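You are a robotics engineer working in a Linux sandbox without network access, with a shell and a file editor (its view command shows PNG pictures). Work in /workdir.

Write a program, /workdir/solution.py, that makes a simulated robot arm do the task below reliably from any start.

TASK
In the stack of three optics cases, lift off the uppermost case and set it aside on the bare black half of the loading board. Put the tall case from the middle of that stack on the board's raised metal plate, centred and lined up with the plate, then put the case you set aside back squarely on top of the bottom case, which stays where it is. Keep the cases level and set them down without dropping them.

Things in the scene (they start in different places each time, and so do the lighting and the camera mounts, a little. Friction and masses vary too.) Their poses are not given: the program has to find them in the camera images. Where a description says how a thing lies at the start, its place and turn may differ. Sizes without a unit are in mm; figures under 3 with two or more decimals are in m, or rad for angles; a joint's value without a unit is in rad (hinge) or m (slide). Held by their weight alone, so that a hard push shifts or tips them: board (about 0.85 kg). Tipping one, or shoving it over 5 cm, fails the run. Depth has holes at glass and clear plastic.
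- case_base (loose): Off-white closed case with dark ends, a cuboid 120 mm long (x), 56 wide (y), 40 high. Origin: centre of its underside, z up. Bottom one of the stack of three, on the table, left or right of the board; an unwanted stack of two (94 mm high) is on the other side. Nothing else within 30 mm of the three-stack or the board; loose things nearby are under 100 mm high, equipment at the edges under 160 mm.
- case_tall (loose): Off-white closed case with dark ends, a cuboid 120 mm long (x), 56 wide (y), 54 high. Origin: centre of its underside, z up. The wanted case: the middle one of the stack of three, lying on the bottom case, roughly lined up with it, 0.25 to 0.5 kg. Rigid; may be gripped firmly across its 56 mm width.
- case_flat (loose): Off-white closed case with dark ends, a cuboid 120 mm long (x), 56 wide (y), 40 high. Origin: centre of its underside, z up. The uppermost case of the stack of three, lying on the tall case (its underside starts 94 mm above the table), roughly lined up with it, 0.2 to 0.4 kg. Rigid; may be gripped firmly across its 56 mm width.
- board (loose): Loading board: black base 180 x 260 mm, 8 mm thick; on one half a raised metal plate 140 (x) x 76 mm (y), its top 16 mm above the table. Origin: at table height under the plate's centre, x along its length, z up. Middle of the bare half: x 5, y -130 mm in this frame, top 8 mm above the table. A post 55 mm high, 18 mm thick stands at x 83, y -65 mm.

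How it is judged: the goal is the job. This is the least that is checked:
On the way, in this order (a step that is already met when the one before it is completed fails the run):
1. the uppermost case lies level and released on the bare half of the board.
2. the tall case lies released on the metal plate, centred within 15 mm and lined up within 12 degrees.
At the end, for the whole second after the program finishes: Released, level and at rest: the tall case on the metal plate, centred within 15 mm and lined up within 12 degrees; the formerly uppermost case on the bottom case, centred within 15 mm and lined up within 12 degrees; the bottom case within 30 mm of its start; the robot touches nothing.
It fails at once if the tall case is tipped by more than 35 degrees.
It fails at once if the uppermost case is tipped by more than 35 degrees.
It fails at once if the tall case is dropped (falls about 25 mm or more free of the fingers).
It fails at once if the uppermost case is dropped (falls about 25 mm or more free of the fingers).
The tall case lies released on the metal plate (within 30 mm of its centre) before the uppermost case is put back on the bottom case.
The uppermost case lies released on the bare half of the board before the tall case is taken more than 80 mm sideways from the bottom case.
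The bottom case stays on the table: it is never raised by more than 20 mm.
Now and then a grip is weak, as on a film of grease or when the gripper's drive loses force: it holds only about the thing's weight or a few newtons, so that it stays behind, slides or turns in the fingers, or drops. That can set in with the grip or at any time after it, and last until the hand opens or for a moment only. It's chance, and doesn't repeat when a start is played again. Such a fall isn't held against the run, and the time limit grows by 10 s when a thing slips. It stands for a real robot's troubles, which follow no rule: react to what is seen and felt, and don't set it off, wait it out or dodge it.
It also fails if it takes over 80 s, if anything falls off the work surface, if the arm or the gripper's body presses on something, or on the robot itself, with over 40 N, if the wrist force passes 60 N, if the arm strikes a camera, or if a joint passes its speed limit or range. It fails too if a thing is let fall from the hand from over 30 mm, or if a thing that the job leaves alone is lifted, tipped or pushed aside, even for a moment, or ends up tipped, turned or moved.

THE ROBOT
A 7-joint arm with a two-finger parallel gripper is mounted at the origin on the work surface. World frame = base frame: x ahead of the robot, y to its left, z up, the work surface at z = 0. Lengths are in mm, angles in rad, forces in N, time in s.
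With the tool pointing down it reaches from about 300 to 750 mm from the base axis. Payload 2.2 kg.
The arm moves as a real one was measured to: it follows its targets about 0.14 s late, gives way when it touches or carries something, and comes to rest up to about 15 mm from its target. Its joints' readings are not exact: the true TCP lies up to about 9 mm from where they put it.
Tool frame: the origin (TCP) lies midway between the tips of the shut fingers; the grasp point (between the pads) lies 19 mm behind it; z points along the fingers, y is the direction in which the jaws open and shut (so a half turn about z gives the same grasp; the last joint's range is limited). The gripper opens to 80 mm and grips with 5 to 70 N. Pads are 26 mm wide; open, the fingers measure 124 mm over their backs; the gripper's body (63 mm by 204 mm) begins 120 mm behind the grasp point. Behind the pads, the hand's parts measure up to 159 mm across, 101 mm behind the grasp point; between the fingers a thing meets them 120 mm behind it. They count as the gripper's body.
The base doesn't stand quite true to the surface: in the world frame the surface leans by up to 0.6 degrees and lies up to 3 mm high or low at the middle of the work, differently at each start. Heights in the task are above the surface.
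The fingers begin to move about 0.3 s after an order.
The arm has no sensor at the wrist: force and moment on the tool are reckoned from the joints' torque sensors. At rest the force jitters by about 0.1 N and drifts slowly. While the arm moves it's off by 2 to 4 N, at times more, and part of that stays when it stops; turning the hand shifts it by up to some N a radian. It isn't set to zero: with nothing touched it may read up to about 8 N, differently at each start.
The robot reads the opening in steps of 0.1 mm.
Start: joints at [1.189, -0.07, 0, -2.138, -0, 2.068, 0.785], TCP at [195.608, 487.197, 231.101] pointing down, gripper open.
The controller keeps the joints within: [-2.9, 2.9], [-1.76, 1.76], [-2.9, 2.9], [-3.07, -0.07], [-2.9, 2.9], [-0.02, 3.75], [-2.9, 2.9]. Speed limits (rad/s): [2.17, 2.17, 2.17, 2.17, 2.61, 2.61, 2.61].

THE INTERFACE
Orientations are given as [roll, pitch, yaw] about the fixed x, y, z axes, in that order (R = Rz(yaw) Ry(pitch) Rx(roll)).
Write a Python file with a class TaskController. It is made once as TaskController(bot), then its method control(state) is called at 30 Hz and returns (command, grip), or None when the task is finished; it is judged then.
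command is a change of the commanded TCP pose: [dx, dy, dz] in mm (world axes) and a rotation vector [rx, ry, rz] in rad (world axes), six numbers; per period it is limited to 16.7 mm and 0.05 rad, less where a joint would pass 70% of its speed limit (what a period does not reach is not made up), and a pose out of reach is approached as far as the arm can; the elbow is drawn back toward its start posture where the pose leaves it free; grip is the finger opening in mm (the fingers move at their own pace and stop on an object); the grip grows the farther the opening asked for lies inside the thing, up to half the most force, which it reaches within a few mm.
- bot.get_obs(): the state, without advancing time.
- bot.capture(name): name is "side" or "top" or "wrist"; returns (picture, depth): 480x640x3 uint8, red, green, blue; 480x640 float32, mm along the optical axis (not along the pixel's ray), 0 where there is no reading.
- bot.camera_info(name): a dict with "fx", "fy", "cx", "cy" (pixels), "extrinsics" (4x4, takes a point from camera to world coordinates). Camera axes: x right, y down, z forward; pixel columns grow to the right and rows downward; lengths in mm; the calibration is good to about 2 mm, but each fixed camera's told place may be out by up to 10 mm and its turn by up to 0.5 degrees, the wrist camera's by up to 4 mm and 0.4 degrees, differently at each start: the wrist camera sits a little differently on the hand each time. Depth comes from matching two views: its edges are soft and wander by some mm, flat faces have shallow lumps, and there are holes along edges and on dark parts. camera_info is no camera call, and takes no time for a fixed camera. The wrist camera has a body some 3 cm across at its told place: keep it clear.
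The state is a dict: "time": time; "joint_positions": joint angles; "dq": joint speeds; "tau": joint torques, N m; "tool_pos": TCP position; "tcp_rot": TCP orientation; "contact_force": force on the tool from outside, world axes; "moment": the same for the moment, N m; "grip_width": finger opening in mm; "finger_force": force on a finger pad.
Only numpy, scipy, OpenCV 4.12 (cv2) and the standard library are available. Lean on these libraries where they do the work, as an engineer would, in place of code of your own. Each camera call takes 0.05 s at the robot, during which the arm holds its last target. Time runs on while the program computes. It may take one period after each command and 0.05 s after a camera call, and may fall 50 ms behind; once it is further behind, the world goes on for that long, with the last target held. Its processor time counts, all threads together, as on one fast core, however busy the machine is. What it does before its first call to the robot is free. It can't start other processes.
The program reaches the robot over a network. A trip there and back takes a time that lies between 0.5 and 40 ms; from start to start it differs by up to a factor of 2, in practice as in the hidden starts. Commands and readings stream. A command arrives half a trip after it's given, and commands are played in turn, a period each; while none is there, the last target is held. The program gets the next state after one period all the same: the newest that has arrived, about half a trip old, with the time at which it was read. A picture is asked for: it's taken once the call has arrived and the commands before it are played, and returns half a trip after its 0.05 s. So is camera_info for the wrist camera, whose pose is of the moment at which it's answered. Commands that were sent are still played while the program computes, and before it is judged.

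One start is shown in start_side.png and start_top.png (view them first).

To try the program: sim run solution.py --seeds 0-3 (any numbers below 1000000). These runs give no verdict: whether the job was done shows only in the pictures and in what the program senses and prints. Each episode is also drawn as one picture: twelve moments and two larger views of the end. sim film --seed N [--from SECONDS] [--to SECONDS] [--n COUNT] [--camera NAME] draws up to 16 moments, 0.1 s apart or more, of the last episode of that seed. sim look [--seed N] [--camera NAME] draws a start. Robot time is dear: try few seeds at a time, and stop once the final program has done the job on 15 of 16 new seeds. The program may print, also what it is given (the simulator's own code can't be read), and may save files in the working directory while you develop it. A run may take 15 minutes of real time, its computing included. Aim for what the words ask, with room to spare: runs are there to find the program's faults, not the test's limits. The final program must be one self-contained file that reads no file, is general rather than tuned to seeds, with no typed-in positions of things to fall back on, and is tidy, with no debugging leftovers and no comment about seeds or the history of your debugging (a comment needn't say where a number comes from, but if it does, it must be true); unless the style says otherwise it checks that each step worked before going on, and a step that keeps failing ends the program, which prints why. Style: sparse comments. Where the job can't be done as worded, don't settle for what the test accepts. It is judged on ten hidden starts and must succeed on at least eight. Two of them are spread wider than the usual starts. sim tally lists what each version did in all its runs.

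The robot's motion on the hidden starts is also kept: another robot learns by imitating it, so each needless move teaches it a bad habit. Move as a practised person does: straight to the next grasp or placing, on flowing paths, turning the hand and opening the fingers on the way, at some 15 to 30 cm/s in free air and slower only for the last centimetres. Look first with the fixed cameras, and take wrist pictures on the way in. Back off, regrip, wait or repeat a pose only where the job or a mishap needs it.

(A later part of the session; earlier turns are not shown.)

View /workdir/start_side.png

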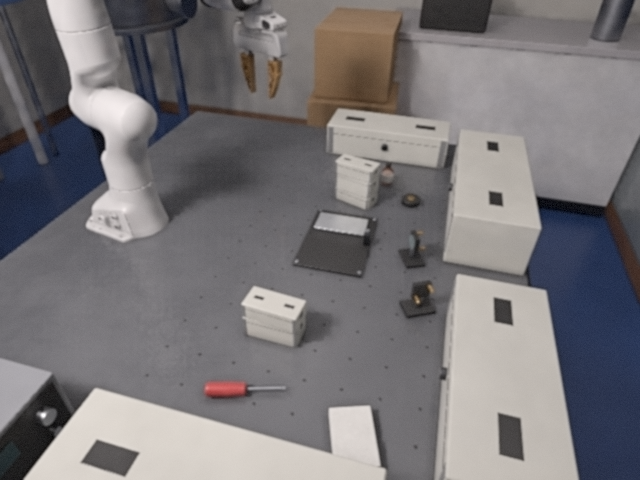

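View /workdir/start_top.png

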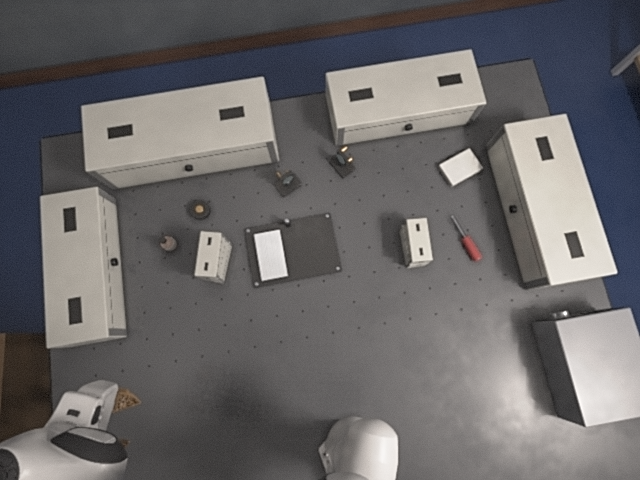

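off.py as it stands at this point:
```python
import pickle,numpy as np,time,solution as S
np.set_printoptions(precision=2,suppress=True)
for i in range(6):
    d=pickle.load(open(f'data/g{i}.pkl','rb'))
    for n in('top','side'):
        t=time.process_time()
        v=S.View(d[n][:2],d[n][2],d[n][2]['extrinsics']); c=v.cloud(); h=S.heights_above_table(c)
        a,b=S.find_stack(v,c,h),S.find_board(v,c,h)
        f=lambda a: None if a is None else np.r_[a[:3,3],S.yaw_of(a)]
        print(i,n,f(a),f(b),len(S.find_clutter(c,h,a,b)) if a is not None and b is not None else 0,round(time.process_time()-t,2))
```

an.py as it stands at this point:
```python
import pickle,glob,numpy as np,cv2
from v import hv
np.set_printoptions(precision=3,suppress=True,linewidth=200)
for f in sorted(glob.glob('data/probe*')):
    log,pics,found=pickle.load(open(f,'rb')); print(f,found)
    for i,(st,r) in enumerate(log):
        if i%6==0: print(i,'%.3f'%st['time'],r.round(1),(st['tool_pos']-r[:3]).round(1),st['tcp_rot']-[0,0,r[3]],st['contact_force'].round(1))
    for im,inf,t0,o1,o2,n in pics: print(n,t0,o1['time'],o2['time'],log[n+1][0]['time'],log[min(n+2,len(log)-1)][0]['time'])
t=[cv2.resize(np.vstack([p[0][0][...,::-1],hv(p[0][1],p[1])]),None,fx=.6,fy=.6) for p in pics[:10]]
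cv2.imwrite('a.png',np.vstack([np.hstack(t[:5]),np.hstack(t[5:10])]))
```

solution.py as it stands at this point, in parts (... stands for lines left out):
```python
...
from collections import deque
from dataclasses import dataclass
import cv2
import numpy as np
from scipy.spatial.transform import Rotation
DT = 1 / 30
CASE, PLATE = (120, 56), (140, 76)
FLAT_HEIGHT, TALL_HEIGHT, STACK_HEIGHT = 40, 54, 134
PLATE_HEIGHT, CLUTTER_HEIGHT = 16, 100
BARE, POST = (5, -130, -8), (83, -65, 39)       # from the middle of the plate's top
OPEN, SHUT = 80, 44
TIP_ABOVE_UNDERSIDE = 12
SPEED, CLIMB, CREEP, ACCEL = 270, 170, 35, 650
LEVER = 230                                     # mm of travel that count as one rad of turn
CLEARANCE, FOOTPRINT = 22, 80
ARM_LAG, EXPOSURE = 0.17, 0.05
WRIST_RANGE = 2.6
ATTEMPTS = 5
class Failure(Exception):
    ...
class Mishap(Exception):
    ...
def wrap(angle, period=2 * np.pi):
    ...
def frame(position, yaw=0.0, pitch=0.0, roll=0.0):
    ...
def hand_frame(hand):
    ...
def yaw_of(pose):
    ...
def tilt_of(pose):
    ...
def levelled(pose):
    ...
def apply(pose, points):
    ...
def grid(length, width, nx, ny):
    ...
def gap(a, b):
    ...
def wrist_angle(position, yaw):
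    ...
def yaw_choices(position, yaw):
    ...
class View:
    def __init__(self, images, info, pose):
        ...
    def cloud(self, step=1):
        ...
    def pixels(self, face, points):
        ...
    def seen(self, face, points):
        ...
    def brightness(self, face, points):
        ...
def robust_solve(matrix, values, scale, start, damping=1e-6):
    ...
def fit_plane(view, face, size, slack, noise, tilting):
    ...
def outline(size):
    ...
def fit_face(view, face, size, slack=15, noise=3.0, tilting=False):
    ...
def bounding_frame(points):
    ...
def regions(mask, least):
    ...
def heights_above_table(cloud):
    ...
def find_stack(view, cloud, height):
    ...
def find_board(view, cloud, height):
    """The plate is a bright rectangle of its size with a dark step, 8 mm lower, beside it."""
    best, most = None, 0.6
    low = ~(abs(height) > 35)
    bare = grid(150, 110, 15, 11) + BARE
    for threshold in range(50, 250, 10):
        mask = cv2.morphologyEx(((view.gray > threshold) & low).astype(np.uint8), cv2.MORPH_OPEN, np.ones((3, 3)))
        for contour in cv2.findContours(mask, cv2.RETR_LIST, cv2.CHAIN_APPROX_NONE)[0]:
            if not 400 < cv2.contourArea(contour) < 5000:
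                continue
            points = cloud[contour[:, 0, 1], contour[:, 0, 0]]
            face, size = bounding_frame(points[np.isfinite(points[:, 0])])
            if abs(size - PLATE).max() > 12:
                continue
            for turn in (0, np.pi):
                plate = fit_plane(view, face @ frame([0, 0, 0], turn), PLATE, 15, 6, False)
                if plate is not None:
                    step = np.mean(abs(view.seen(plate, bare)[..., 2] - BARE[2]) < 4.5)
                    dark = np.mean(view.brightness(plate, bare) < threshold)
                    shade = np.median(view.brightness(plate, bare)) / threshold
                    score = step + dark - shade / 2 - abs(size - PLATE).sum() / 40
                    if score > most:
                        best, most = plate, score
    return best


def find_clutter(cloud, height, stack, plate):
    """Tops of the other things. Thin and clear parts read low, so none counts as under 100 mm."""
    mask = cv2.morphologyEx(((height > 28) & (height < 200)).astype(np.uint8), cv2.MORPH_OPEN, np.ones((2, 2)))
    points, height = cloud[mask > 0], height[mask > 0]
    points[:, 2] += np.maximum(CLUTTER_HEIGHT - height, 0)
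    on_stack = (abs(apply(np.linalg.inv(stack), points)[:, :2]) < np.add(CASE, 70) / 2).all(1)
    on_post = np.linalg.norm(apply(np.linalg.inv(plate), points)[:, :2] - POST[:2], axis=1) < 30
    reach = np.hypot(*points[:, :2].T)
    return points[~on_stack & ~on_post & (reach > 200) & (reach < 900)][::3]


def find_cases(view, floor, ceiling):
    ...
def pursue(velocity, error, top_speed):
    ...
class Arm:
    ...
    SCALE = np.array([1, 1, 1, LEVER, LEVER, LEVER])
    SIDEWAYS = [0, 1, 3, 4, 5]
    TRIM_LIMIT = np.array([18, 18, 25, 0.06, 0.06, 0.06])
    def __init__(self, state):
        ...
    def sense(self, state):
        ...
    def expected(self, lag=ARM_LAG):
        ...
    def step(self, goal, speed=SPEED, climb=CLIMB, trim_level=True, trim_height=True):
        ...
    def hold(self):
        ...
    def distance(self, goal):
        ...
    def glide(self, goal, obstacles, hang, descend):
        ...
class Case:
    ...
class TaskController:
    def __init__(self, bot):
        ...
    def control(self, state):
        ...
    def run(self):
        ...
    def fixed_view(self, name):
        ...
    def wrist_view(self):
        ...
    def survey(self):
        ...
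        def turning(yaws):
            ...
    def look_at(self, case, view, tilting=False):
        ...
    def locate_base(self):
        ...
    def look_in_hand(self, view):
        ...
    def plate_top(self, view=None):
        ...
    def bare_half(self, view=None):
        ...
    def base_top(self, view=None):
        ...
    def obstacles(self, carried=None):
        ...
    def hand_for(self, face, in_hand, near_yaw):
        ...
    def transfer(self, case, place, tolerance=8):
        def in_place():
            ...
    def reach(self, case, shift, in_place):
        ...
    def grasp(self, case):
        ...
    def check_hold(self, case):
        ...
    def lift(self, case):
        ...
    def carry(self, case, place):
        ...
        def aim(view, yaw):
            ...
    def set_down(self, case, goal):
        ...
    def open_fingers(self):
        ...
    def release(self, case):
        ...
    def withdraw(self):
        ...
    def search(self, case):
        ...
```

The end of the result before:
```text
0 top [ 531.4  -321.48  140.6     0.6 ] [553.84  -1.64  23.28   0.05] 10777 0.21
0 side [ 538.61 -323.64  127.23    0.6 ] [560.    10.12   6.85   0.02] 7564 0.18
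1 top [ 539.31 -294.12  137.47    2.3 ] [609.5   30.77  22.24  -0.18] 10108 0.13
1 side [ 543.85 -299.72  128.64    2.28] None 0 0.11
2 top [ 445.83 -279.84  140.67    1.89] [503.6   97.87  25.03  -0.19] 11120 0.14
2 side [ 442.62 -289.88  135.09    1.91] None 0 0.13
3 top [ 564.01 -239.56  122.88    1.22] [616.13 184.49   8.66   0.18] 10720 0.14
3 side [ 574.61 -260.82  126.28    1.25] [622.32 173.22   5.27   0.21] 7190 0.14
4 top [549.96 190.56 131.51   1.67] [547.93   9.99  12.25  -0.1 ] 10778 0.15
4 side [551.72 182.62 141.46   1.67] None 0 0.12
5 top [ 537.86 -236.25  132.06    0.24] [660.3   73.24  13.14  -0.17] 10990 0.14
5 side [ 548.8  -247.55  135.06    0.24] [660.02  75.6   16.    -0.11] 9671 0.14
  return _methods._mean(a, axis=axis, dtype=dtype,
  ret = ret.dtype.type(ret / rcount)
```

```bash
cd /workdir; python3 - <<'E'
s=open('solution.py').read()
s=s.replace('''    return points[~on_stack & ~on_post & (reach > 200) & (reach < 900)][::3]
''','''    points = points[~on_stack & ~on_post & (reach > 200) & (reach < 900)]
    points = points[np.argsort(-points[:, 2])]
    return points[np.unique(points[:, :2] // 15 @ [1000, 1], return_index=True)[1]]
''')
s=s.replace('''            if not 400 < cv2.contourArea(contour) < 5000:
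                continue
            points = cloud[contour[:, 0, 1], contour[:, 0, 0]]
            face, size = bounding_frame(points[np.isfinite(points[:, 0])])
            if abs(size - PLATE).max() > 12:
''','''            if not 400 < cv2.contourArea(contour) < 5000:
                continue
            points = cloud[contour[:, 0, 1], contour[:, 0, 0]]
            points = points[np.isfinite(points[:, 0])]
            if len(points) < 20:
                continue
            face, size = bounding_frame(points)
            if abs(size - PLATE).max() > 16:
''')
open('solution.py','w').write(s)
E
cat > an.py <<'E'
import pickle,sys,numpy as np,solution as S
import cv2
np.set_printoptions(precision=1,suppress=True,linewidth=220)
d=pickle.load(open(sys.argv[1],'rb')); every=int(sys.argv[2]); t0,t1=(float(sys.argv[3]),float(sys.argv[4])) if len(sys.argv)>3 else (0,99)
f=lambda a: None if a is None else np.r_[a[:3,3],np.degrees([S.yaw_of(a),S.tilt_of(a)])]
ev=[(t,'      FIT %d %s %s %s -> %s'%(k,size,kw,f(a),f(b))) for t,k,a,size,kw,b in d['fits']]
last=None; D=np.array([1,1,1,57.3,57.3,57.3])
for i,(st,ph,ref,trim,hand,grip) in enumerate(d['log']):
    if (every and i%every==0) or ph!=last: ev.append((st['time'],'%.2f %-9s hand %s err %s trim %s F %s w %.1f sq %.0f'%(st['time'],ph,hand*D,(hand-ref)*D,(trim*D)[:3],st['contact_force'],st['grip_width'],st['finger_force'])))
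    last=ph
for t,e in sorted(ev,key=lambda e:e[0]):
    if t0<=t<=t1: print(e)
E
OMP_NUM_THREADS=1 python3 off.py; cat solution.py dev_tail.py > dev.py; sim run dev.py --seeds 0
```

```text
0 top [ 531.4  -321.48  140.6     0.6 ] [553.84  -1.64  23.28   0.05] 996 0.15
0 side [ 538.61 -323.64  127.23    0.6 ] [560.    10.12   6.85   0.02] 577 0.12
1 top [ 539.31 -294.12  137.47    2.3 ] [609.5   30.77  22.24  -0.18] 945 0.14
1 side [ 543.85 -299.72  128.64    2.28] None 0 0.1
2 top [ 445.83 -279.84  140.67    1.89] [503.6   97.87  25.03  -0.19] 988 0.12
2 side [ 442.62 -289.88  135.09    1.91] None 0 0.13
3 top [ 564.01 -239.56  122.88    1.22] [616.13 184.49   8.66   0.18] 1017 0.12
3 side [ 574.61 -260.82  126.28    1.25] [622.32 173.22   5.27   0.21] 547 0.12
4 top [549.96 190.56 131.51   1.67] [547.93   9.99  12.25  -0.1 ] 1008 0.13
4 side [551.72 182.62 141.46   1.67] None 0 0.1
5 top [ 537.86 -236.25  132.06    0.24] [660.3   73.24  13.14  -0.17] 1009 0.12
5 side [ 548.8  -247.55  135.06    0.24] [660.02  75.6   16.    -0.11] 688 0.14
seed 0: ran (25.61 s, 0.05 s of it while the program computed)
  peaks (forces smoothed over 0.04 s; joint_speed as a share of its limit): {'wrist_N': 7.68, 'joint_speed': 0.28}
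  printed:
    Done: the tall case is on the plate and the flat case on the bottom case.
    data/r_440_-286.pkl
    tall case [ 3.7  0.7 53.1] 0.6
    flat case [-1.6 -1.2 39.5] -0.1
seed 0 drawn, picture: /workdir/pics/film_9_0.png
1 run
```

View /workdir/pics/film_9_0.png

```bash
cd /workdir; python3 an.py data/r_440_-286.pkl 0 | cut -c1-190; python3 an.py data/r_440_-286.pkl 2 3.3 10 | cut -c1-190
```

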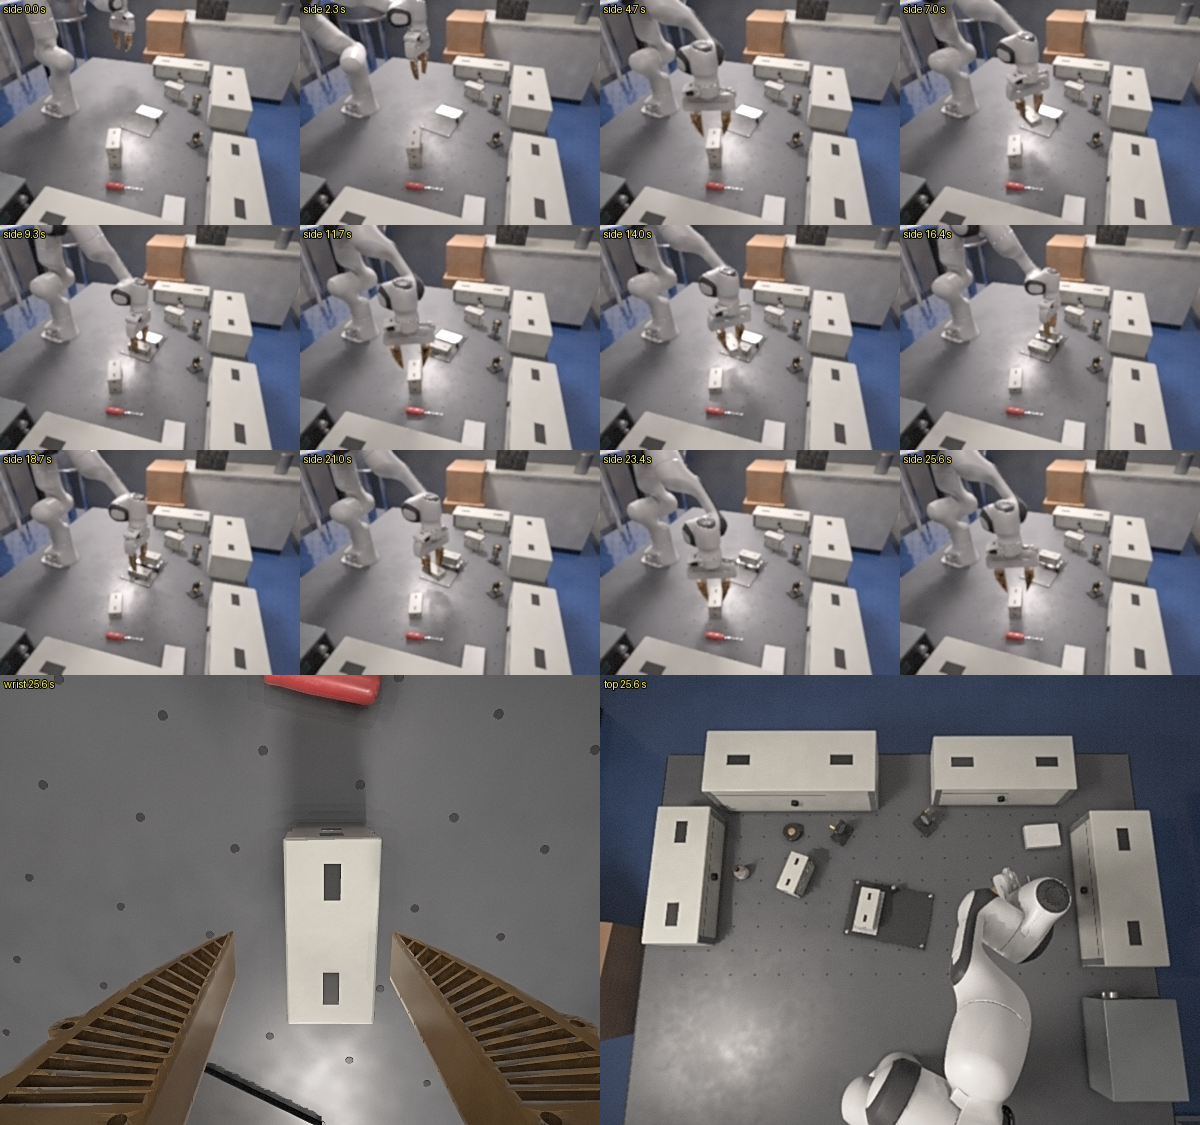

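```text
      FIT 0 (120, 56) {'noise': 6} [ 448.1 -281.   140.2  109.7    0. ] -> [ 445.8 -279.8  140.7  108.1    0. ]
0.00 reach     hand [196.1 487.2 230.9   0.    0.   68.1] err [-0.2  0.6  0.   0.   0.   0.1] trim [0. 0. 0.] F [ 1.6  1.  -1.5] w 80.5 sq 0
      FIT 1 (120, 56) {'slack': 20, 'tilting': np.False_} [ 445.8 -279.8  140.7  108.1    0. ] -> [ 440.3 -289.7  139.3  108.2    0. ]
      FIT 2 (120, 56) {'slack': 20, 'tilting': np.False_} [ 440.3 -289.7  139.3  108.2    0. ] -> [ 439.9 -290.   139.1  108.2    0. ]
4.96 grasp     hand [ 442.9 -292.   118.1   -0.5   -0.1  -72.4] err [ 3.1 -2.   6.6 -0.5 -0.1 -0.7] trim [ 3.5 -2.7  1.9] F [  2.2 -15.   -4.1] w 80.0 sq 0
5.56 lift      hand [ 442.2 -292.8  108.5   -0.3    0.1  -72. ] err [ 2.3 -2.8 -3.3 -0.3  0.1 -0.2] trim [0.1 0.9 2.6] F [  2.1 -15.9   0.7] w 54.4 sq 28
5.92 carry     hand [ 441.9 -289.1  121.8    0.3    0.4  -71.9] err [  1.9   0.3 -22.2   0.3   0.4  -0.3] trim [-0.2  0.8  4.9] F [  3.8 -15.8  -7. ] w 54.0 sq 35
      FIT 3 (120, 56) {'slack': 45, 'tilting': True} [ 439.6 -287.5  147.6  -71.7    0.5] -> [ 439.3 -287.6  147.3  -71.8    0.8]
      FIT 4 (120, 56) {'slack': 45, 'tilting': True} [ 466.7 -152.5  175.7  -39.9    1.4] -> [ 466.9 -152.4  175.8  -39.9    1.5]
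      FIT 4 (140, 76) {'slack': 7} [498.1  88.   23.7 -10.9   0. ] -> [494.6  89.1  23.  -10.8   0. ]
      FIT 5 (120, 56) {'slack': 45, 'tilting': True} [469.7 -95.7 161.8 -25.9   1.4] -> [469.7 -95.8 161.8 -25.9   1.5]
      FIT 5 (140, 76) {'slack': 7} [494.6  89.1  23.  -10.8   0. ] -> [494.8  89.4  23.1 -10.8   0. ]
      FIT 6 (120, 56) {'slack': 45, 'tilting': True} [469.3 -54.8 124.3 -16.6   1.4] -> [469.3 -54.7 124.3 -16.5   1.2]
      FIT 6 (140, 76) {'slack': 7} [494.8  89.4  23.1 -10.8   0. ] -> [495.9  89.9  23.2 -10.9   0. ]
7.77 set_down  hand [473.  -43.9  78.6   0.5   1.  -14.5] err [-6.  -4.3 22.   0.5  0.7 -3.1] trim [-0.2 -0.1 10.9] F [ 9.  -6.5 -5.9] w 54.0 sq 35
8.67 open_fingers hand [480.6 -37.8  23.3   0.1   0.3 -10.9] err [ 1.1  0.3 10.   0.1 -0.   0.3] trim [ 3.3 -2.1  6.8] F [ 2.8 -6.7 11.9] w 53.9 sq 35
9.13 reach     hand [482.3 -38.4  23.   -0.   -0.1 -10.9] err [ 2.8 -0.3  8.9 -0.  -0.4  0.3] trim [ 3.1 -2.1  5.8] F [ 7.  -7.4 -2.1] w 66.5 sq 0
      FIT 7 (120, 56) {'slack': 20, 'tilting': True} [478.6 -39.2  53.5 -10.6   0.7] -> [477.9 -38.9  53.9 -10.5   0.6]
      FIT 8 (120, 56) {'slack': 20, 'tilting': np.False_} [ 440.3 -289.7   99.3  108.1    0. ] -> [ 440.1 -290.1   99.3  112.2    0. ]
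      FIT 9 (120, 56) {'slack': 20, 'tilting': np.False_} [ 440.1 -290.1   99.3  112.2    0. ] -> [ 439.2 -290.6   99.2  112.1    0. ]
12.02 grasp     hand [ 441.5 -291.1   63.4   -0.4    0.1  -68.1] err [ 2.2 -0.4  5.6 -0.4  0.1 -0.2] trim [ 4.3 -2.6 -0.3] F [  3.3 -17.2  -3.8] w 80.0 sq 0
12.62 lift      hand [ 442.4 -292.9   54.3   -0.1    0.1  -68.5] err [ 3.2 -2.2 -3.6 -0.1  0.1 -0.5] trim [ 2.  -0.5  3.6] F [  3.9 -14.2  -1.5] w 54.5 sq 34
12.98 carry     hand [ 442.  -290.5   68.1    0.2    0.4  -68.5] err [  2.7  -0.5 -23.5   0.2   0.4  -0.6] trim [ 1.7 -0.5  6.1] F [  4.5 -15.1  -7.6] w 54.3 sq 35
      FIT 10 (120, 56) {'slack': 45, 'tilting': True} [ 438.8 -289.1  108.1  -68.     0.3] -> [ 439.2 -288.8  107.7  -68.     0.5]
      FIT 11 (120, 56) {'slack': 45, 'tilting': True} [480.3 -24.9 151.3 -29.8   1.3] -> [480.5 -24.9 151.3 -29.9   1.3]
      FIT 11 (140, 76) {'slack': 7} [495.9  89.9  23.2 -10.9   0. ] -> [496.   90.3  23.4 -10.9   0. ]
      FIT 12 (120, 56) {'slack': 45, 'tilting': True} [481.4  34.4 152.4 -20.8   1.2] -> [481.   34.4 152.5 -20.7   1.2]
      FIT 12 (140, 76) {'slack': 7} [496.   90.3  23.4 -10.9   0. ] -> [497.2  91.2  23.7 -11.2   0. ]
      FIT 13 (120, 56) {'slack': 45, 'tilting': True} [483.7  77.8 149.9 -14.3   0.9] -> [483.9  77.8 149.9 -14.4   0.9]
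      FIT 13 (140, 76) {'slack': 7} [497.2  91.2  23.7 -11.2   0. ] -> [497.8  91.5  23.7 -11.1   0. ]
15.53 set_down  hand [492.   91.8  60.8   0.2   1.  -12. ] err [-9.3 -0.4  5.9  0.2  0.8 -0.5] trim [ 8.7 -0.4  7.9] F [ 8.2 -8.7 -8. ] w 54.3 sq 35
16.29 open_fingers hand [503.7  92.7  32.1   0.1   0.3 -10.9] err [ 2.3  0.5  8.2  0.1 -0.   0.6] trim [10.   0.4  7.2] F [ 6.  -7.3 -0.3] w 54.3 sq 35
16.76 reach     hand [506.1  92.   32.2  -0.1  -0.2 -10.8] err [ 4.8 -0.3  7.6 -0.1 -0.5  0.7] trim [9.5 0.4 6.4] F [ 6.8 -6.2 -3.1] w 66.8 sq 0
      FIT 14 (120, 56) {'slack': 20, 'tilting': True} [502.   91.1  76.7 -10.4   0.7] -> [501.6  91.5  76.8 -10.4   0.7]
      FIT 15 (120, 56) {'noise': 6} [ 440.3 -289.7   45.2  108.1    0. ] -> [ 439.4 -287.7   46.7  110.     0. ]
      FIT 16 (120, 56) {'slack': 20, 'tilting': np.False_} [477.9 -38.9  53.9 -10.5   0.6] -> [478.3 -37.6  54.3 -10.4   0.6]
      FIT 17 (120, 56) {'slack': 20, 'tilting': np.False_} [478.3 -37.6  54.3 -10.4   0.6] -> [478.7 -39.   54.4 -10.8   0.6]
19.13 grasp     hand [473.9 -39.6  29.1  -0.1   0.3 -10.8] err [-4.8 -0.6  2.7 -0.1  0.3 -0. ] trim [ 5.1 -1.8  4. ] F [ 8.8 -6.7 -2.7] w 80.0 sq 0
19.73 lift      hand [478.7 -39.1  27.3   0.   -0.1 -10.8] err [ 0.  -0.1  0.2  0.  -0.1  0. ] trim [ 6.8 -0.6 -1.4] F [ 7.3 -7.1  3.6] w 54.4 sq 25
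20.17 carry     hand [483.8 -39.5  38.5   0.1   0.2 -10.8] err [  5.1  -0.4 -22.8   0.1   0.2  -0. ] trim [ 6.3 -0.6 -1.5] F [ 8.2 -7.3 -5.2] w 53.9 sq 35
      FIT 18 (120, 56) {'slack': 45, 'tilting': True} [482.8 -39.4  62.2 -10.8   0.6] -> [481.9 -40.9  61.7 -10.5   0.2]
      FIT 19 (120, 56) {'slack': 45, 'tilting': True} [ 452.3 -173.5  120.3  -41.9    0.2] -> [ 452.4 -173.6  120.2  -42.1    0.5]
      FIT 19 (120, 56) {'slack': 20, 'tilting': np.False_} [ 439.4 -287.7   45.2  110.     0. ] -> [ 441.4 -286.3   45.4  109.3    0. ]
      FIT 20 (120, 56) {'slack': 45, 'tilting': True} [ 440.8 -235.2  123.8  -57.8    0.6] -> [ 440.7 -235.1  123.9  -57.7    0.6]
      FIT 20 (120, 56) {'slack': 20, 'tilting': np.False_} [ 441.4 -286.3   45.4  109.3    0. ] -> [ 440.3 -286.    45.4  109.2    0. ]
      FIT 21 (120, 56) {'slack': 45, 'tilting': True} [ 434.7 -269.1  116.1  -65.7    0.5] -> [ 434.7 -269.3  116.1  -65.8    0.5]
      FIT 21 (120, 56) {'slack': 20, 'tilting': np.False_} [ 440.3 -286.    45.4  109.2    0. ] -> None
22.34 set_down  hand [ 433.3 -281.2   79.9   -0.8    0.3  -69.4] err [-8.4  4.6 -0.2 -0.8  0.1  1.5] trim [ 4.5 -2.3  4.2] F [  3.9 -14.3  -5.3] w 53.9 sq 35
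23.01 open_fingers hand [ 442.  -286.3   58.1   -0.1    0.2  -71. ] err [ 0.3 -0.3  5.  -0.1 -0.  -0.1] trim [ 9.4 -5.4  4.3] F [ -0.5 -14.3  11.1] w 53.9 sq 35
23.48 withdraw  hand [ 444.6 -287.    58.4    0.3    0.1  -71.1] err [ 2.9 -1.1  4.6  0.3 -0.1 -0.2] trim [ 9.4 -5.4  3.8] F [  3.1 -14.7  -1.8] w 66.4 sq 0
      FIT 22 (120, 56) {'slack': 20, 'tilting': True} [ 442.6 -287.3   85.   -71.     0.9] -> [ 441.9 -287.2   84.8  -70.9    0.4]
24.26           hand [ 456.5 -289.3  114.1    1.5    0.4  -71.5] err [14.8 -3.4 -8.9  1.5  0.2 -0.7] trim [ 9.4 -5.4  0.5] F [  4.1 -14.4  -1.8] w 80.0 sq 0
3.32 reach     hand [ 389.3 -126.8  231.1    0.6   -0.4  -43.3] err [-20.   40.9   0.1   0.6  -0.4   8.1] trim [-0.  -0.  -0.4] F [  5.8 -11.   -1.2] w 80.0 sq 0
3.38 reach     hand [ 393.6 -141.3  230.7    0.5   -0.4  -45.8] err [-20.3  40.5   1.5   0.5  -0.4   8.2] trim [-0.  -0.  -0.4] F [  7.5 -11.   -1.5] w 80.0 sq 0
3.45 reach     hand [ 398.  -155.3  230.4    0.4   -0.5  -48.4] err [-20.5  40.5   5.9   0.4  -0.5   8.2] trim [-0.  -0.  -0.3] F [  5.4 -11.6  -0.1] w 80.0 sq 0
3.52 reach     hand [ 402.7 -169.1  229.7    0.4   -0.5  -50.9] err [-20.4  40.8  11.5   0.4  -0.5   8.2] trim [-0.  -0.  -0.2] F [  5.4 -12.3  -2.1] w 80.0 sq 0
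3.58 reach     hand [ 407.5 -182.7  227.6    0.5   -0.5  -53.5] err [-20.1  41.2  16.2   0.5  -0.5   8.2] trim [-0.  -0.  -0.1] F [  6.2 -12.3  -1.4] w 80.0 sq 0
3.65 reach     hand [ 412.3 -196.3  223.7    0.6   -0.5  -56. ] err [-19.6  40.9  19.4   0.6  -0.5   8.1] trim [-0.  -0.  -0.1] F [  4.7 -11.6  -1.7] w 80.0 sq 0
3.72 reach     hand [ 416.9 -209.7  218.1    0.7   -0.5  -58.6] err [-18.9  39.   21.    0.7  -0.5   7.6] trim [-0.  -0.  -0.1] F [  5.3 -14.   -3.5] w 80.0 sq 0
      FIT 1 (120, 56) {'slack': 20, 'tilting': np.False_} [ 445.8 -279.8  140.7  108.1    0. ] -> [ 440.3 -289.7  139.3  108.2    0. ]
3.84 reach     hand [ 424.  -233.3  204.9    0.5   -0.4  -62.6] err [-13.8  27.2  15.8   0.5  -0.4   5.3] trim [-0.  -0.  -0.1] F [  3.3 -15.1  -2.2] w 80.0 sq 0
3.91 reach     hand [ 426.6 -242.6  197.9    0.2   -0.2  -64.1] err [-12.   28.   16.1   0.2  -0.2   5.1] trim [-0.  -0.  -0.1] F [  4.8 -13.6  -2.5] w 80.0 sq 0
3.98 reach     hand [ 429.3 -250.9  191.3    0.1   -0.2  -65.6] err [-10.1  27.7  15.4   0.1  -0.2   4.8] trim [-0.  -0.  -0.1] F [  5.1 -14.   -2.7] w 80.0 sq 0
4.04 reach     hand [ 431.3 -259.2  184.7   -0.    -0.2  -66.9] err [-8.6 25.3 13.9 -0.  -0.2  4.2] trim [-0.  -0.  -0.1] F [  3.9 -13.9  -2.4] w 80.0 sq 0
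4.11 reach     hand [ 432.7 -273.2  173.9   -0.2   -0.2  -68.8] err [-7.4 14.6  7.7 -0.2 -0.2  2.7] trim [-0.  -0.  -0.1] F [  4.7 -15.3  -1.6] w 80.0 sq 0
      FIT 2 (120, 56) {'slack': 20, 'tilting': np.False_} [ 440.3 -289.7  139.3  108.2    0. ] -> [ 439.9 -290.   139.1  108.2    0. ]
4.22 reach     hand [ 432.5 -279.4  168.8   -0.4   -0.1  -69.6] err [-7.5  9.6  5.2 -0.4 -0.1  2. ] trim [-0.  -0.  -0.1] F [  5.8 -15.5  -1.9] w 80.0 sq 0
4.29 reach     hand [ 432.4 -283.5  164.9   -0.5   -0.1  -70.2] err [-7.5  6.   2.5 -0.5 -0.1  1.5] trim [ 0.8 -0.4 -0.1] F [  4.  -15.1  -3. ] w 80.0 sq 0
4.36 reach     hand [ 432.6 -285.8  162.    -0.6   -0.1  -70.5] err [-7.3  4.   1.1 -0.6 -0.1  1.2] trim [ 2.3 -0.9  0.4] F [  2.4 -15.7  -4.7] w 80.0 sq 0
4.42 reach     hand [ 433.3 -286.7  160.2   -0.6   -0.1  -70.7] err [-6.6  3.2  3.7 -0.6 -0.1  1. ] trim [ 3.6 -1.5  1. ] F [  3.2 -14.3  -3.3] w 80.0 sq 0
4.49 reach     hand [ 434.7 -286.9  159.2   -0.5   -0.   -70.9] err [-5.2  3.   9.9 -0.5 -0.   0.9] trim [ 4.8 -2.   1.5] F [  4.  -15.1  -1. ] w 80.0 sq 0
4.56 reach     hand [ 436.4 -287.1  157.7   -0.2   -0.1  -71.1] err [-3.5  2.9 18.6 -0.2 -0.1  0.7] trim [ 5.6 -2.5  1.9] F [  3.3 -14.6  -1.7] w 80.0 sq 0
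4.62 reach     hand [ 438.4 -287.6  154.9   -0.    -0.1  -71.4] err [-1.5  2.4 26.2 -0.  -0.1  0.4] trim [ 6.  -3.   1.9] F [  2.2 -14.9  -0.8] w 80.0 sq 0
4.69 reach     hand [ 440.6 -288.6  149.9    0.2   -0.2  -71.7] err [ 0.8  1.4 29.4  0.2 -0.2  0.1] trim [ 5.9 -3.4  1.9] F [  3.6 -14.2  -0.3] w 80.0 sq 0
4.76 reach     hand [ 442.5 -289.8  142.6    0.2   -0.3  -72. ] err [ 2.6  0.2 27.5  0.2 -0.3 -0.2] trim [ 5.5 -3.4  1.9] F [  4.8 -15.6  -3.1] w 80.0 sq 0
4.83 reach     hand [ 443.4 -290.8  133.8    0.    -0.3  -72.2] err [ 3.5 -0.9 21.2  0.  -0.3 -0.4] trim [ 4.8 -3.3  1.9] F [  4.1 -15.   -2.2] w 80.0 sq 0
4.89 reach     hand [ 443.4 -291.6  125.1   -0.2   -0.2  -72.3] err [ 3.5 -1.6 13.2 -0.2 -0.2 -0.6] trim [ 4.1 -3.   1.9] F [  3.5 -13.5  -3. ] w 80.0 sq 0
4.96 grasp     hand [ 442.9 -292.   118.1   -0.5   -0.1  -72.4] err [ 3.1 -2.   6.6 -0.5 -0.1 -0.7] trim [ 3.5 -2.7  1.9] F [  2.2 -15.   -4.1] w 80.0 sq 0
5.03 grasp     hand [ 442.5 -292.3  113.5   -0.7    0.   -72.5] err [ 2.7 -2.3  2.3 -0.7  0.  -0.7] trim [ 2.9 -2.2  1.8] F [  2.8 -15.2  -2.3] w 80.0 sq 0
5.09 grasp     hand [ 442.3 -292.4  111.4   -0.8    0.1  -72.5] err [ 2.4 -2.4  0.2 -0.8  0.1 -0.7] trim [ 2.4 -1.7  1.8] F [  3.6 -15.5  -2.2] w 80.0 sq 0
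5.16 grasp     hand [ 442.3 -292.5  110.9   -0.7    0.1  -72.5] err [ 2.4 -2.5 -0.2 -0.7  0.1 -0.7] trim [ 1.9 -1.2  1.9] F [  2.6 -15.9  -1.7] w 80.0 sq 0
5.22 grasp     hand [ 442.5 -292.8  110.8   -0.6    0.1  -72.4] err [ 2.6 -2.8 -0.4 -0.6  0.1 -0.6] trim [ 1.4 -0.7  2. ] F [  2.6 -15.8  -0.4] w 80.0 sq 0
5.29 grasp     hand [ 442.7 -293.1  110.6   -0.5    0.   -72.3] err [ 2.8 -3.1 -0.6 -0.5  0.  -0.5] trim [ 0.9 -0.1  2.1] F [  3.1 -15.7  -1.1] w 78.9 sq 0
5.36 grasp     hand [ 442.6 -293.2  110.2   -0.4    0.   -72.2] err [ 2.8 -3.2 -0.9 -0.4  0.  -0.4] trim [0.3 0.5 2.2] F [  3.  -15.   -1.6] w 73.8 sq 0
5.42 grasp     hand [ 442.5 -293.2  109.6   -0.3    0.   -72.1] err [ 2.6 -3.2 -1.5 -0.3  0.  -0.3] trim [0.1 0.9 2.4] F [  3.2 -15.7  -1.5] w 67.6 sq 0
5.49 grasp     hand [ 442.3 -293.   109.    -0.3    0.1  -72. ] err [ 2.4 -3.1 -2.1 -0.3  0.1 -0.2] trim [0.1 0.9 2.4] F [  3.6 -15.8  -1.9] w 61.0 sq 0
5.56 lift      hand [ 442.2 -292.8  108.5   -0.3    0.1  -72. ] err [ 2.3 -2.8 -3.3 -0.3  0.1 -0.2] trim [0.1 0.9 2.6] F [  2.1 -15.9   0.7] w 54.4 sq 28
5.62 lift      hand [ 442.3 -292.8  108.5   -0.2    0.1  -72. ] err [ 2.4 -2.8 -6.9 -0.2  0.1 -0.2] trim [0.1 0.9 3.1] F [  3.2 -15.5  -2.1] w 54.0 sq 35
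5.69 lift      hand [ 442.3 -292.8  108.6   -0.2    0.1  -72. ] err [  2.4  -2.8 -13.3  -0.2   0.1  -0.2] trim [0.1 0.9 3.6] F [  3.4 -16.2  -4.6] w 54.0 sq 35
5.76 lift      hand [ 442.5 -292.7  108.9   -0.1    0.1  -72. ] err [  2.7  -2.7 -22.   -0.1   0.1  -0.2] trim [0.1 0.9 4.4] F [  3.5 -15.1  -5.8] w 54.0 sq 35
5.83 lift      hand [ 442.7 -292.2  110.5   -0.     0.1  -72. ] err [  2.8  -2.2 -27.8  -0.    0.1  -0.2] trim [0.1 0.9 4.9] F [  3.3 -14.7  -6.8] w 54.0 sq 35
5.89 lift      hand [ 442.3 -290.9  114.3    0.1    0.3  -71.9] err [  2.4  -0.9 -28.5   0.1   0.3  -0.2] trim [0.1 0.9 4.9] F [  4.8 -15.9  -6.9] w 54.0 sq 35
5.92 carry     hand [ 441.9 -289.1  121.8    0.3    0.4  -71.9] err [  1.9   0.3 -22.2   0.3   0.4  -0.3] trim [-0.2  0.8  4.9] F [  3.8 -15.8  -7. ] w 54.0 sq 35
      FIT 3 (120, 56) {'slack': 45, 'tilting': True} [ 439.6 -287.5  147.6  -71.7    0.5] -> [ 439.3 -287.6  147.3  -71.8    0.8]
6.01 carry     hand [ 441.9 -288.6  125.1    0.4    0.5  -71.9] err [  1.8  -0.2 -19.3   0.4   0.5  -0.5] trim [-0.4  0.6  4.9] F [  3.7 -13.5  -6.7] w 54.0 sq 35
6.08 carry     hand [ 442.1 -287.8  131.1    0.7    0.4  -71.9] err [  1.3  -3.  -13.3   0.7   0.4  -1.4] trim [-0.8  0.3  4.9] F [  3.4 -13.8  -6.3] w 54.0 sq 35
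6.14 carry     hand [ 442.5 -286.6  135.7    0.9    0.4  -71.7] err [ 0.8 -7.4 -8.8  0.9  0.4 -2.6] trim [-1.3 -0.3  6.8] F [  3.8 -15.5  -4.6] w 54.0 sq 35
6.21 carry     hand [ 443.3 -284.3  138.7    1.     0.4  -71.2] err [  0.4 -12.8  -5.8   1.    0.4  -3.9] trim [-1.8 -0.8  8. ] F [  4.5 -17.1  -5.3] w 54.0 sq 35
6.28 carry     hand [ 444.6 -280.7  140.5    0.9    0.5  -70.1] err [  0.  -19.   -4.    0.9   0.4  -5.2] trim [-2.2 -1.1  8.9] F [  3.7 -14.8  -5.5] w 54.0 sq 35
6.34 carry     hand [ 446.5 -275.5  141.5    0.8    0.5  -68.6] err [ -0.1 -25.6  -2.9   0.8   0.4  -6.5] trim [-2.2 -1.1  9.5] F [  4.8 -15.1  -5.3] w 54.0 sq 35
6.41 carry     hand [ 448.9 -268.   142.     0.7    0.5  -66.6] err [  0.2 -30.9  -2.5   0.7   0.4  -7.6] trim [-2.  -1.  10.1] F [  3.7 -16.6  -4.8] w 54.0 sq 35
6.47 carry     hand [ 451.5 -258.4  142.1    0.7    0.6  -64.1] err [  0.6 -34.1  -2.4   0.7   0.5  -8.3] trim [-1.7 -0.9 10.5] F [  4.7 -14.8  -4.7] w 54.0 sq 35
6.54 carry     hand [ 453.9 -247.1  142.1    0.6    0.7  -61.4] err [  0.9 -35.6  -2.4   0.6   0.6  -8.6] trim [-1.5 -0.7 11. ] F [  4.4 -14.5  -5. ] w 54.0 sq 35
6.61 carry     hand [ 456.4 -234.5  142.3    0.6    0.8  -58.5] err [  1.2 -35.8  -2.2   0.6   0.7  -8.8] trim [-1.3 -0.6 11.4] F [  4.6 -14.4  -6.1] w 54.0 sq 35
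6.67 carry     hand [ 458.9 -221.1  142.7    0.6    0.9  -55.5] err [  1.6 -35.2  -1.7   0.6   0.7  -8.9] trim [-1.1 -0.6 11.8] F [  4.1 -13.1  -5.6] w 54.0 sq 35
6.74 carry     hand [ 461.4 -207.2  143.3    0.6    0.9  -52.4] err [  1.9 -34.2  -1.1   0.6   0.8  -9. ] trim [-1.  -0.5 12.1] F [  3.4 -13.1  -4.3] w 54.0 sq 35
6.81 carry     hand [ 463.9 -193.3  144.     0.6    0.9  -49.3] err [  2.2 -33.   -0.4   0.6   0.8  -9. ] trim [-0.8 -0.4 12.2] F [  5.7 -12.8  -5.7] w 54.0 sq 35
6.88 carry     hand [ 466.2 -179.5  144.7    0.6    1.   -46.3] err [  2.4 -32.1   0.2   0.6   0.8  -9. ] trim [-0.7 -0.4 12.2] F [  6.3 -11.6  -4.8] w 54.0 sq 35
6.94 carry     hand [ 468.3 -166.   145.2    0.6    1.   -43.2] err [  2.4 -31.4   1.5   0.6   0.8  -9. ] trim [-0.6 -0.3 12.1] F [  5.9 -13.2  -4.8] w 54.0 sq 35
7.01 carry     hand [ 471.5 -143.1  145.3    0.6    1.   -37.8] err [  3.7 -21.3   5.2   0.6   0.8  -6.8] trim [-0.5 -0.3 11.9] F [  7.2 -12.9  -6.1] w 54.0 sq 35
      FIT 4 (120, 56) {'slack': 45, 'tilting': True} [ 466.7 -152.5  175.7  -39.9    1.4] -> [ 466.9 -152.4  175.8  -39.9    1.5]
      FIT 4 (140, 76) {'slack': 7} [498.1  88.   23.7 -10.9   0. ] -> [494.6  89.1  23.  -10.8   0. ]
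7.12 carry     hand [ 472.5 -131.8  144.7    0.5    1.1  -35.5] err [  3.  -22.8  11.1   0.5   0.9  -7.6] trim [-0.5 -0.2 11.6] F [ 7.1 -9.7 -2.7] w 54.0 sq 35
7.19 carry     hand [ 472.7 -121.9  143.     0.5    1.3  -33.1] err [  1.6 -25.8  18.8   0.5   1.   -8.3] trim [-0.4 -0.2 11.2] F [ 7.6 -9.8 -5.8] w 54.0 sq 35
7.26 carry     hand [ 472.9 -112.   139.8    0.5    1.3  -30.4] err [  0.1 -28.5  26.9   0.5   1.   -8.7] trim [-0.4 -0.2 10.9] F [  7.9 -10.5  -4.5] w 54.0 sq 35
7.33 carry     hand [ 473.1 -101.1  134.8    0.5    1.1  -27.5] err [ -1.2 -29.   33.2   0.5   0.9  -8.5] trim [-0.3 -0.2 10.9] F [  7.2 -11.4  -5.1] w 54.0 sq 35
      FIT 5 (120, 56) {'slack': 45, 'tilting': True} [469.7 -95.7 161.8 -25.9   1.4] -> [469.7 -95.8 161.8 -25.9   1.5]
      FIT 5 (140, 76) {'slack': 7} [494.6  89.1  23.  -10.8   0. ] -> [494.8  89.4  23.1 -10.8   0. ]
7.44 carry     hand [472.7 -80.4 121.5   0.5   0.9 -22.8] err [ -2.9 -18.2  31.2   0.5   0.6  -6.2] trim [-0.3 -0.1 10.9] F [ 8.3 -9.1 -6. ] w 54.0 sq 35
7.51 carry     hand [471.9 -70.4 113.2   0.5   0.9 -20.8] err [ -4.7 -16.4  33.7   0.5   0.6  -6.2] trim [-0.2 -0.1 10.9] F [ 8.  -6.8 -4.8] w 54.0 sq 35
7.58 carry     hand [472.1 -61.9 104.5   0.5   0.9 -18.9] err [ -5.4 -14.5  34.6   0.5   0.6  -5.7] trim [-0.2 -0.1 10.9] F [ 8.1 -8.  -5.7] w 54.0 sq 35
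7.64 carry     hand [473.  -48.8  87.    0.5   0.8 -15.6] err [-5.3 -6.3 24.4  0.5  0.5 -3.6] trim [-0.2 -0.1 10.9] F [ 8.8 -7.7 -4.9] w 54.0 sq 35
      FIT 6 (120, 56) {'slack': 45, 'tilting': True} [469.3 -54.8 124.3 -16.6   1.4] -> [469.3 -54.7 124.3 -16.5   1.2]
      FIT 6 (140, 76) {'slack': 7} [494.8  89.4  23.1 -10.8   0. ] -> [495.9  89.9  23.2 -10.9   0. ]
7.77 set_down  hand [473.  -43.9  78.6   0.5   1.  -14.5] err [-6.  -4.3 22.   0.5  0.7 -3.1] trim [-0.2 -0.1 10.9] F [ 9.  -6.5 -5.9] w 54.0 sq 35
7.83 set_down  hand [473.4 -40.6  71.9   0.5   1.1 -13.7] err [-5.9 -1.9 23.1  0.5  0.8 -2.4] trim [ 0.3 -0.4 10.9] F [ 8.2 -7.  -4.1] w 54.0 sq 35
7.90 set_down  hand [474.4 -38.5  66.2   0.5   1.1 -13. ] err [-5.  -0.2 23.8  0.5  0.8 -1.8] trim [ 1.1 -1.   9.6] F [ 8.6 -6.5 -4.7] w 54.0 sq 35
7.97 set_down  hand [475.7 -37.6  60.6   0.4   0.9 -12.6] err [-3.7  0.6 23.   0.4  0.6 -1.3] trim [ 1.9 -1.3  9.6] F [ 7.4 -8.1 -4. ] w 54.0 sq 35
8.03 set_down  hand [476.9 -37.5  54.7   0.3   0.7 -12.2] err [-2.5  0.6 20.3  0.3  0.4 -1. ] trim [ 2.4 -1.5  9.6] F [ 9.1 -6.6 -4.4] w 54.0 sq 35
8.10 set_down  hand [477.7 -37.6  48.9   0.3   0.6 -11.8] err [-1.8  0.4 16.9  0.3  0.3 -0.6] trim [ 2.8 -1.6  9.6] F [ 8.8 -6.3 -5.2] w 54.0 sq 35
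8.17 set_down  hand [478.1 -37.8  43.8   0.2   0.6 -11.6] err [-1.4  0.3 14.1  0.2  0.3 -0.4] trim [ 3.1 -1.7  9.6] F [ 7.7 -7.6 -5.3] w 54.0 sq 35
8.23 set_down  hand [478.4 -37.8  39.7   0.2   0.6 -11.4] err [-1.1  0.3 12.3  0.2  0.3 -0.2] trim [ 3.3 -1.8  9. ] F [ 6.7 -8.6 -4. ] w 54.0 sq 35
8.30 set_down  hand [478.7 -37.7  36.6   0.1   0.6 -11.3] err [-0.8  0.3 11.5  0.1  0.3 -0.1] trim [ 3.5 -1.8  7.8] F [ 7.2 -7.4 -3.9] w 54.0 sq 35
8.37 set_down  hand [479.2 -37.6  34.1   0.1   0.5 -11.2] err [-0.3  0.4 11.4  0.1  0.2  0. ] trim [ 3.6 -1.9  6.8] F [ 8.1 -8.4 -4.4] w 54.0 sq 35
8.43 set_down  hand [479.8 -37.6  31.7   0.1   0.4 -11.1] err [ 0.3  0.5 11.3  0.1  0.1  0.1] trim [ 3.6 -2.   6.8] F [ 7.4 -7.7 -4.1] w 54.0 sq 35
8.50 set_down  hand [480.2 -37.6  29.2   0.1   0.3 -11. ] err [ 0.7  0.5 11.2  0.1  0.   0.2] trim [ 3.4 -2.1  6.8] F [ 9.  -6.4 -4.6] w 54.0 sq 35
8.57 set_down  hand [480.4 -37.6  26.7   0.1   0.3 -10.9] err [ 0.9  0.4 11.   0.1 -0.   0.3] trim [ 3.3 -2.1  6.8] F [ 8.1 -6.6 -4.1] w 54.0 sq 35
8.63 set_down  hand [480.4 -37.8  24.2   0.1   0.3 -10.9] err [ 0.9  0.3 10.9  0.1 -0.   0.3] trim [ 3.3 -2.1  6.8] F [ 7.2 -7.8 -5.2] w 54.0 sq 35
8.67 open_fingers hand [480.6 -37.8  23.3   0.1   0.3 -10.9] err [ 1.1  0.3 10.   0.1 -0.   0.3] trim [ 3.3 -2.1  6.8] F [ 2.8 -6.7 11.9] w 53.9 sq 35
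8.70 open_fingers hand [481.1 -37.8  23.5   0.    0.2 -10.9] err [ 1.6  0.2 10.1  0.  -0.1  0.3] trim [ 3.3 -2.1  6.8] F [ 6.6 -6.9  2.5] w 53.9 sq 35
8.77 open_fingers hand [481.6 -38.   23.6   0.    0.1 -10.9] err [ 2.1  0.1 10.3  0.  -0.2  0.3] trim [ 3.3 -2.1  6.8] F [ 7.3 -6.8 -1.2] w 53.9 sq 35
8.83 open_fingers hand [481.7 -38.   23.6   0.    0.1 -10.9] err [ 2.2  0.1 10.3  0.  -0.2  0.3] trim [ 3.3 -2.1  6.8] F [ 7.2 -6.6 -0.9] w 53.9 sq 35
8.90 open_fingers hand [481.7 -38.   23.6   0.    0.1 -10.8] err [ 2.2  0.1 10.2  0.  -0.3  0.3] trim [ 3.3 -2.1  6.8] F [ 7.2 -6.6 -1.1] w 53.9 sq 35
8.97 open_fingers hand [481.7 -38.   23.6  -0.    0.  -10.8] err [ 2.2  0.1 10.2 -0.  -0.3  0.4] trim [ 3.3 -2.1  6.8] F [ 7.1 -6.8 -0.9] w 53.9 sq 35
9.03 open_fingers hand [481.8 -38.   23.6  -0.    0.  -10.8] err [ 2.3  0.  10.2 -0.  -0.3  0.4] trim [ 3.3 -2.1  6.8] F [ 7.5 -7.6 -2. ] w 57.5 sq 0
9.10 open_fingers hand [482.2 -38.2  23.4  -0.   -0.  -10.8] err [ 2.7 -0.1 10.  -0.  -0.3  0.4] trim [ 3.3 -2.1  6.8] F [ 7.1 -7.6 -2.4] w 63.2 sq 0
9.13 reach     hand [482.3 -38.4  23.   -0.   -0.1 -10.9] err [ 2.8 -0.3  8.9 -0.  -0.4  0.3] trim [ 3.1 -2.1  5.8] F [ 7.  -7.4 -2.1] w 66.5 sq 0
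      FIT 7 (120, 56) {'slack': 20, 'tilting': True} [478.6 -39.2  53.5 -10.6   0.7] -> [477.9 -38.9  53.9 -10.5   0.6]
9.22 reach     hand [482.3 -38.4  22.8  -0.   -0.1 -10.9] err [ 2.8 -0.4  7.3 -0.  -0.4  0.3] trim [ 2.8 -2.1  4.8] F [ 7.3 -7.6 -1.4] w 74.6 sq 0
9.28 reach     hand [482.2 -38.5  22.5  -0.   -0.1 -10.9] err [ 2.7 -0.5  1.9 -0.  -0.4  0.3] trim [ 2.2 -2.   3. ] F [ 7.4 -7.4 -0.6] w 78.7 sq 0
9.35 reach     hand [482.2 -38.6  22.4  -0.   -0.1 -10.9] err [ 2.7 -0.6 -6.1 -0.  -0.4  0.3] trim [ 1.7 -1.9  1.3] F [ 8.5 -7.3 -0.8] w 79.7 sq 0
9.42 reach     hand [482.2 -38.7  22.4  -0.   -0.1 -10.9] err [  2.7  -0.6 -16.8  -0.   -0.4   0.3] trim [ 1.2 -1.8  0.1] F [ 8.1 -7.4 -1.3] w 79.9 sq 0
9.48 reach     hand [482.2 -38.7  22.9  -0.1  -0.1 -10.9] err [  2.7  -0.7 -27.7  -0.1  -0.4   0.3] trim [ 0.6 -1.6  0.1] F [ 9.1 -7.7 -3. ] w 80.0 sq 0
9.55 reach     hand [481.7 -38.8  25.5  -0.1   0.1 -10.9] err [  2.2  -0.8 -36.4  -0.1  -0.2   0.3] trim [ 0.2 -1.5  0.1] F [ 7.2 -7.4 -3.7] w 80.0 sq 0
9.62 reach     hand [481.3 -39.1  31.4  -0.2   0.3 -10.9] err [  1.9  -0.5 -41.9  -0.2  -0.    0.4] trim [-0.2 -1.3  0.1] F [ 8.6 -7.9 -4.3] w 80.0 sq 0
9.68 reach     hand [481.5 -39.6  40.5  -0.3   0.4 -10.9] err [  2.5   1.6 -44.   -0.3   0.1   1.1] trim [-0.6 -1.   0.1] F [ 8.3 -8.  -4.5] w 80.0 sq 0
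9.75 reach     hand [482.  -40.6  52.2  -0.4   0.4 -10.9] err [  3.7   5.2 -43.8  -0.4   0.1   2.1] trim [-1.1 -0.6  0.1] F [ 7.7 -8.  -3.5] w 80.0 sq 0
9.82 reach     hand [482.3 -42.7  65.1  -0.5   0.4 -11.1] err [  5.    9.8 -42.2  -0.5   0.1   3.6] trim [-1.7  0.1  0.1] F [ 9.3 -5.8 -1.9] w 80.0 sq 0
9.88 reach     hand [481.8 -46.4  78.3  -0.6   0.2 -11.6] err [  6.   14.9 -39.   -0.6  -0.    5.2] trim [-2.3  0.7  0.1] F [ 7.2 -7.8 -2.3] w 80.0 sq 0
9.95 reach     hand [480.7 -51.4  91.3  -0.7   0.1 -12.7] err [  6.5  20.7 -33.8  -0.7  -0.1   6.7] trim [-2.3  0.7  0.1] F [ 8.4 -7.7 -2.8] w 80.0 sq 0
```

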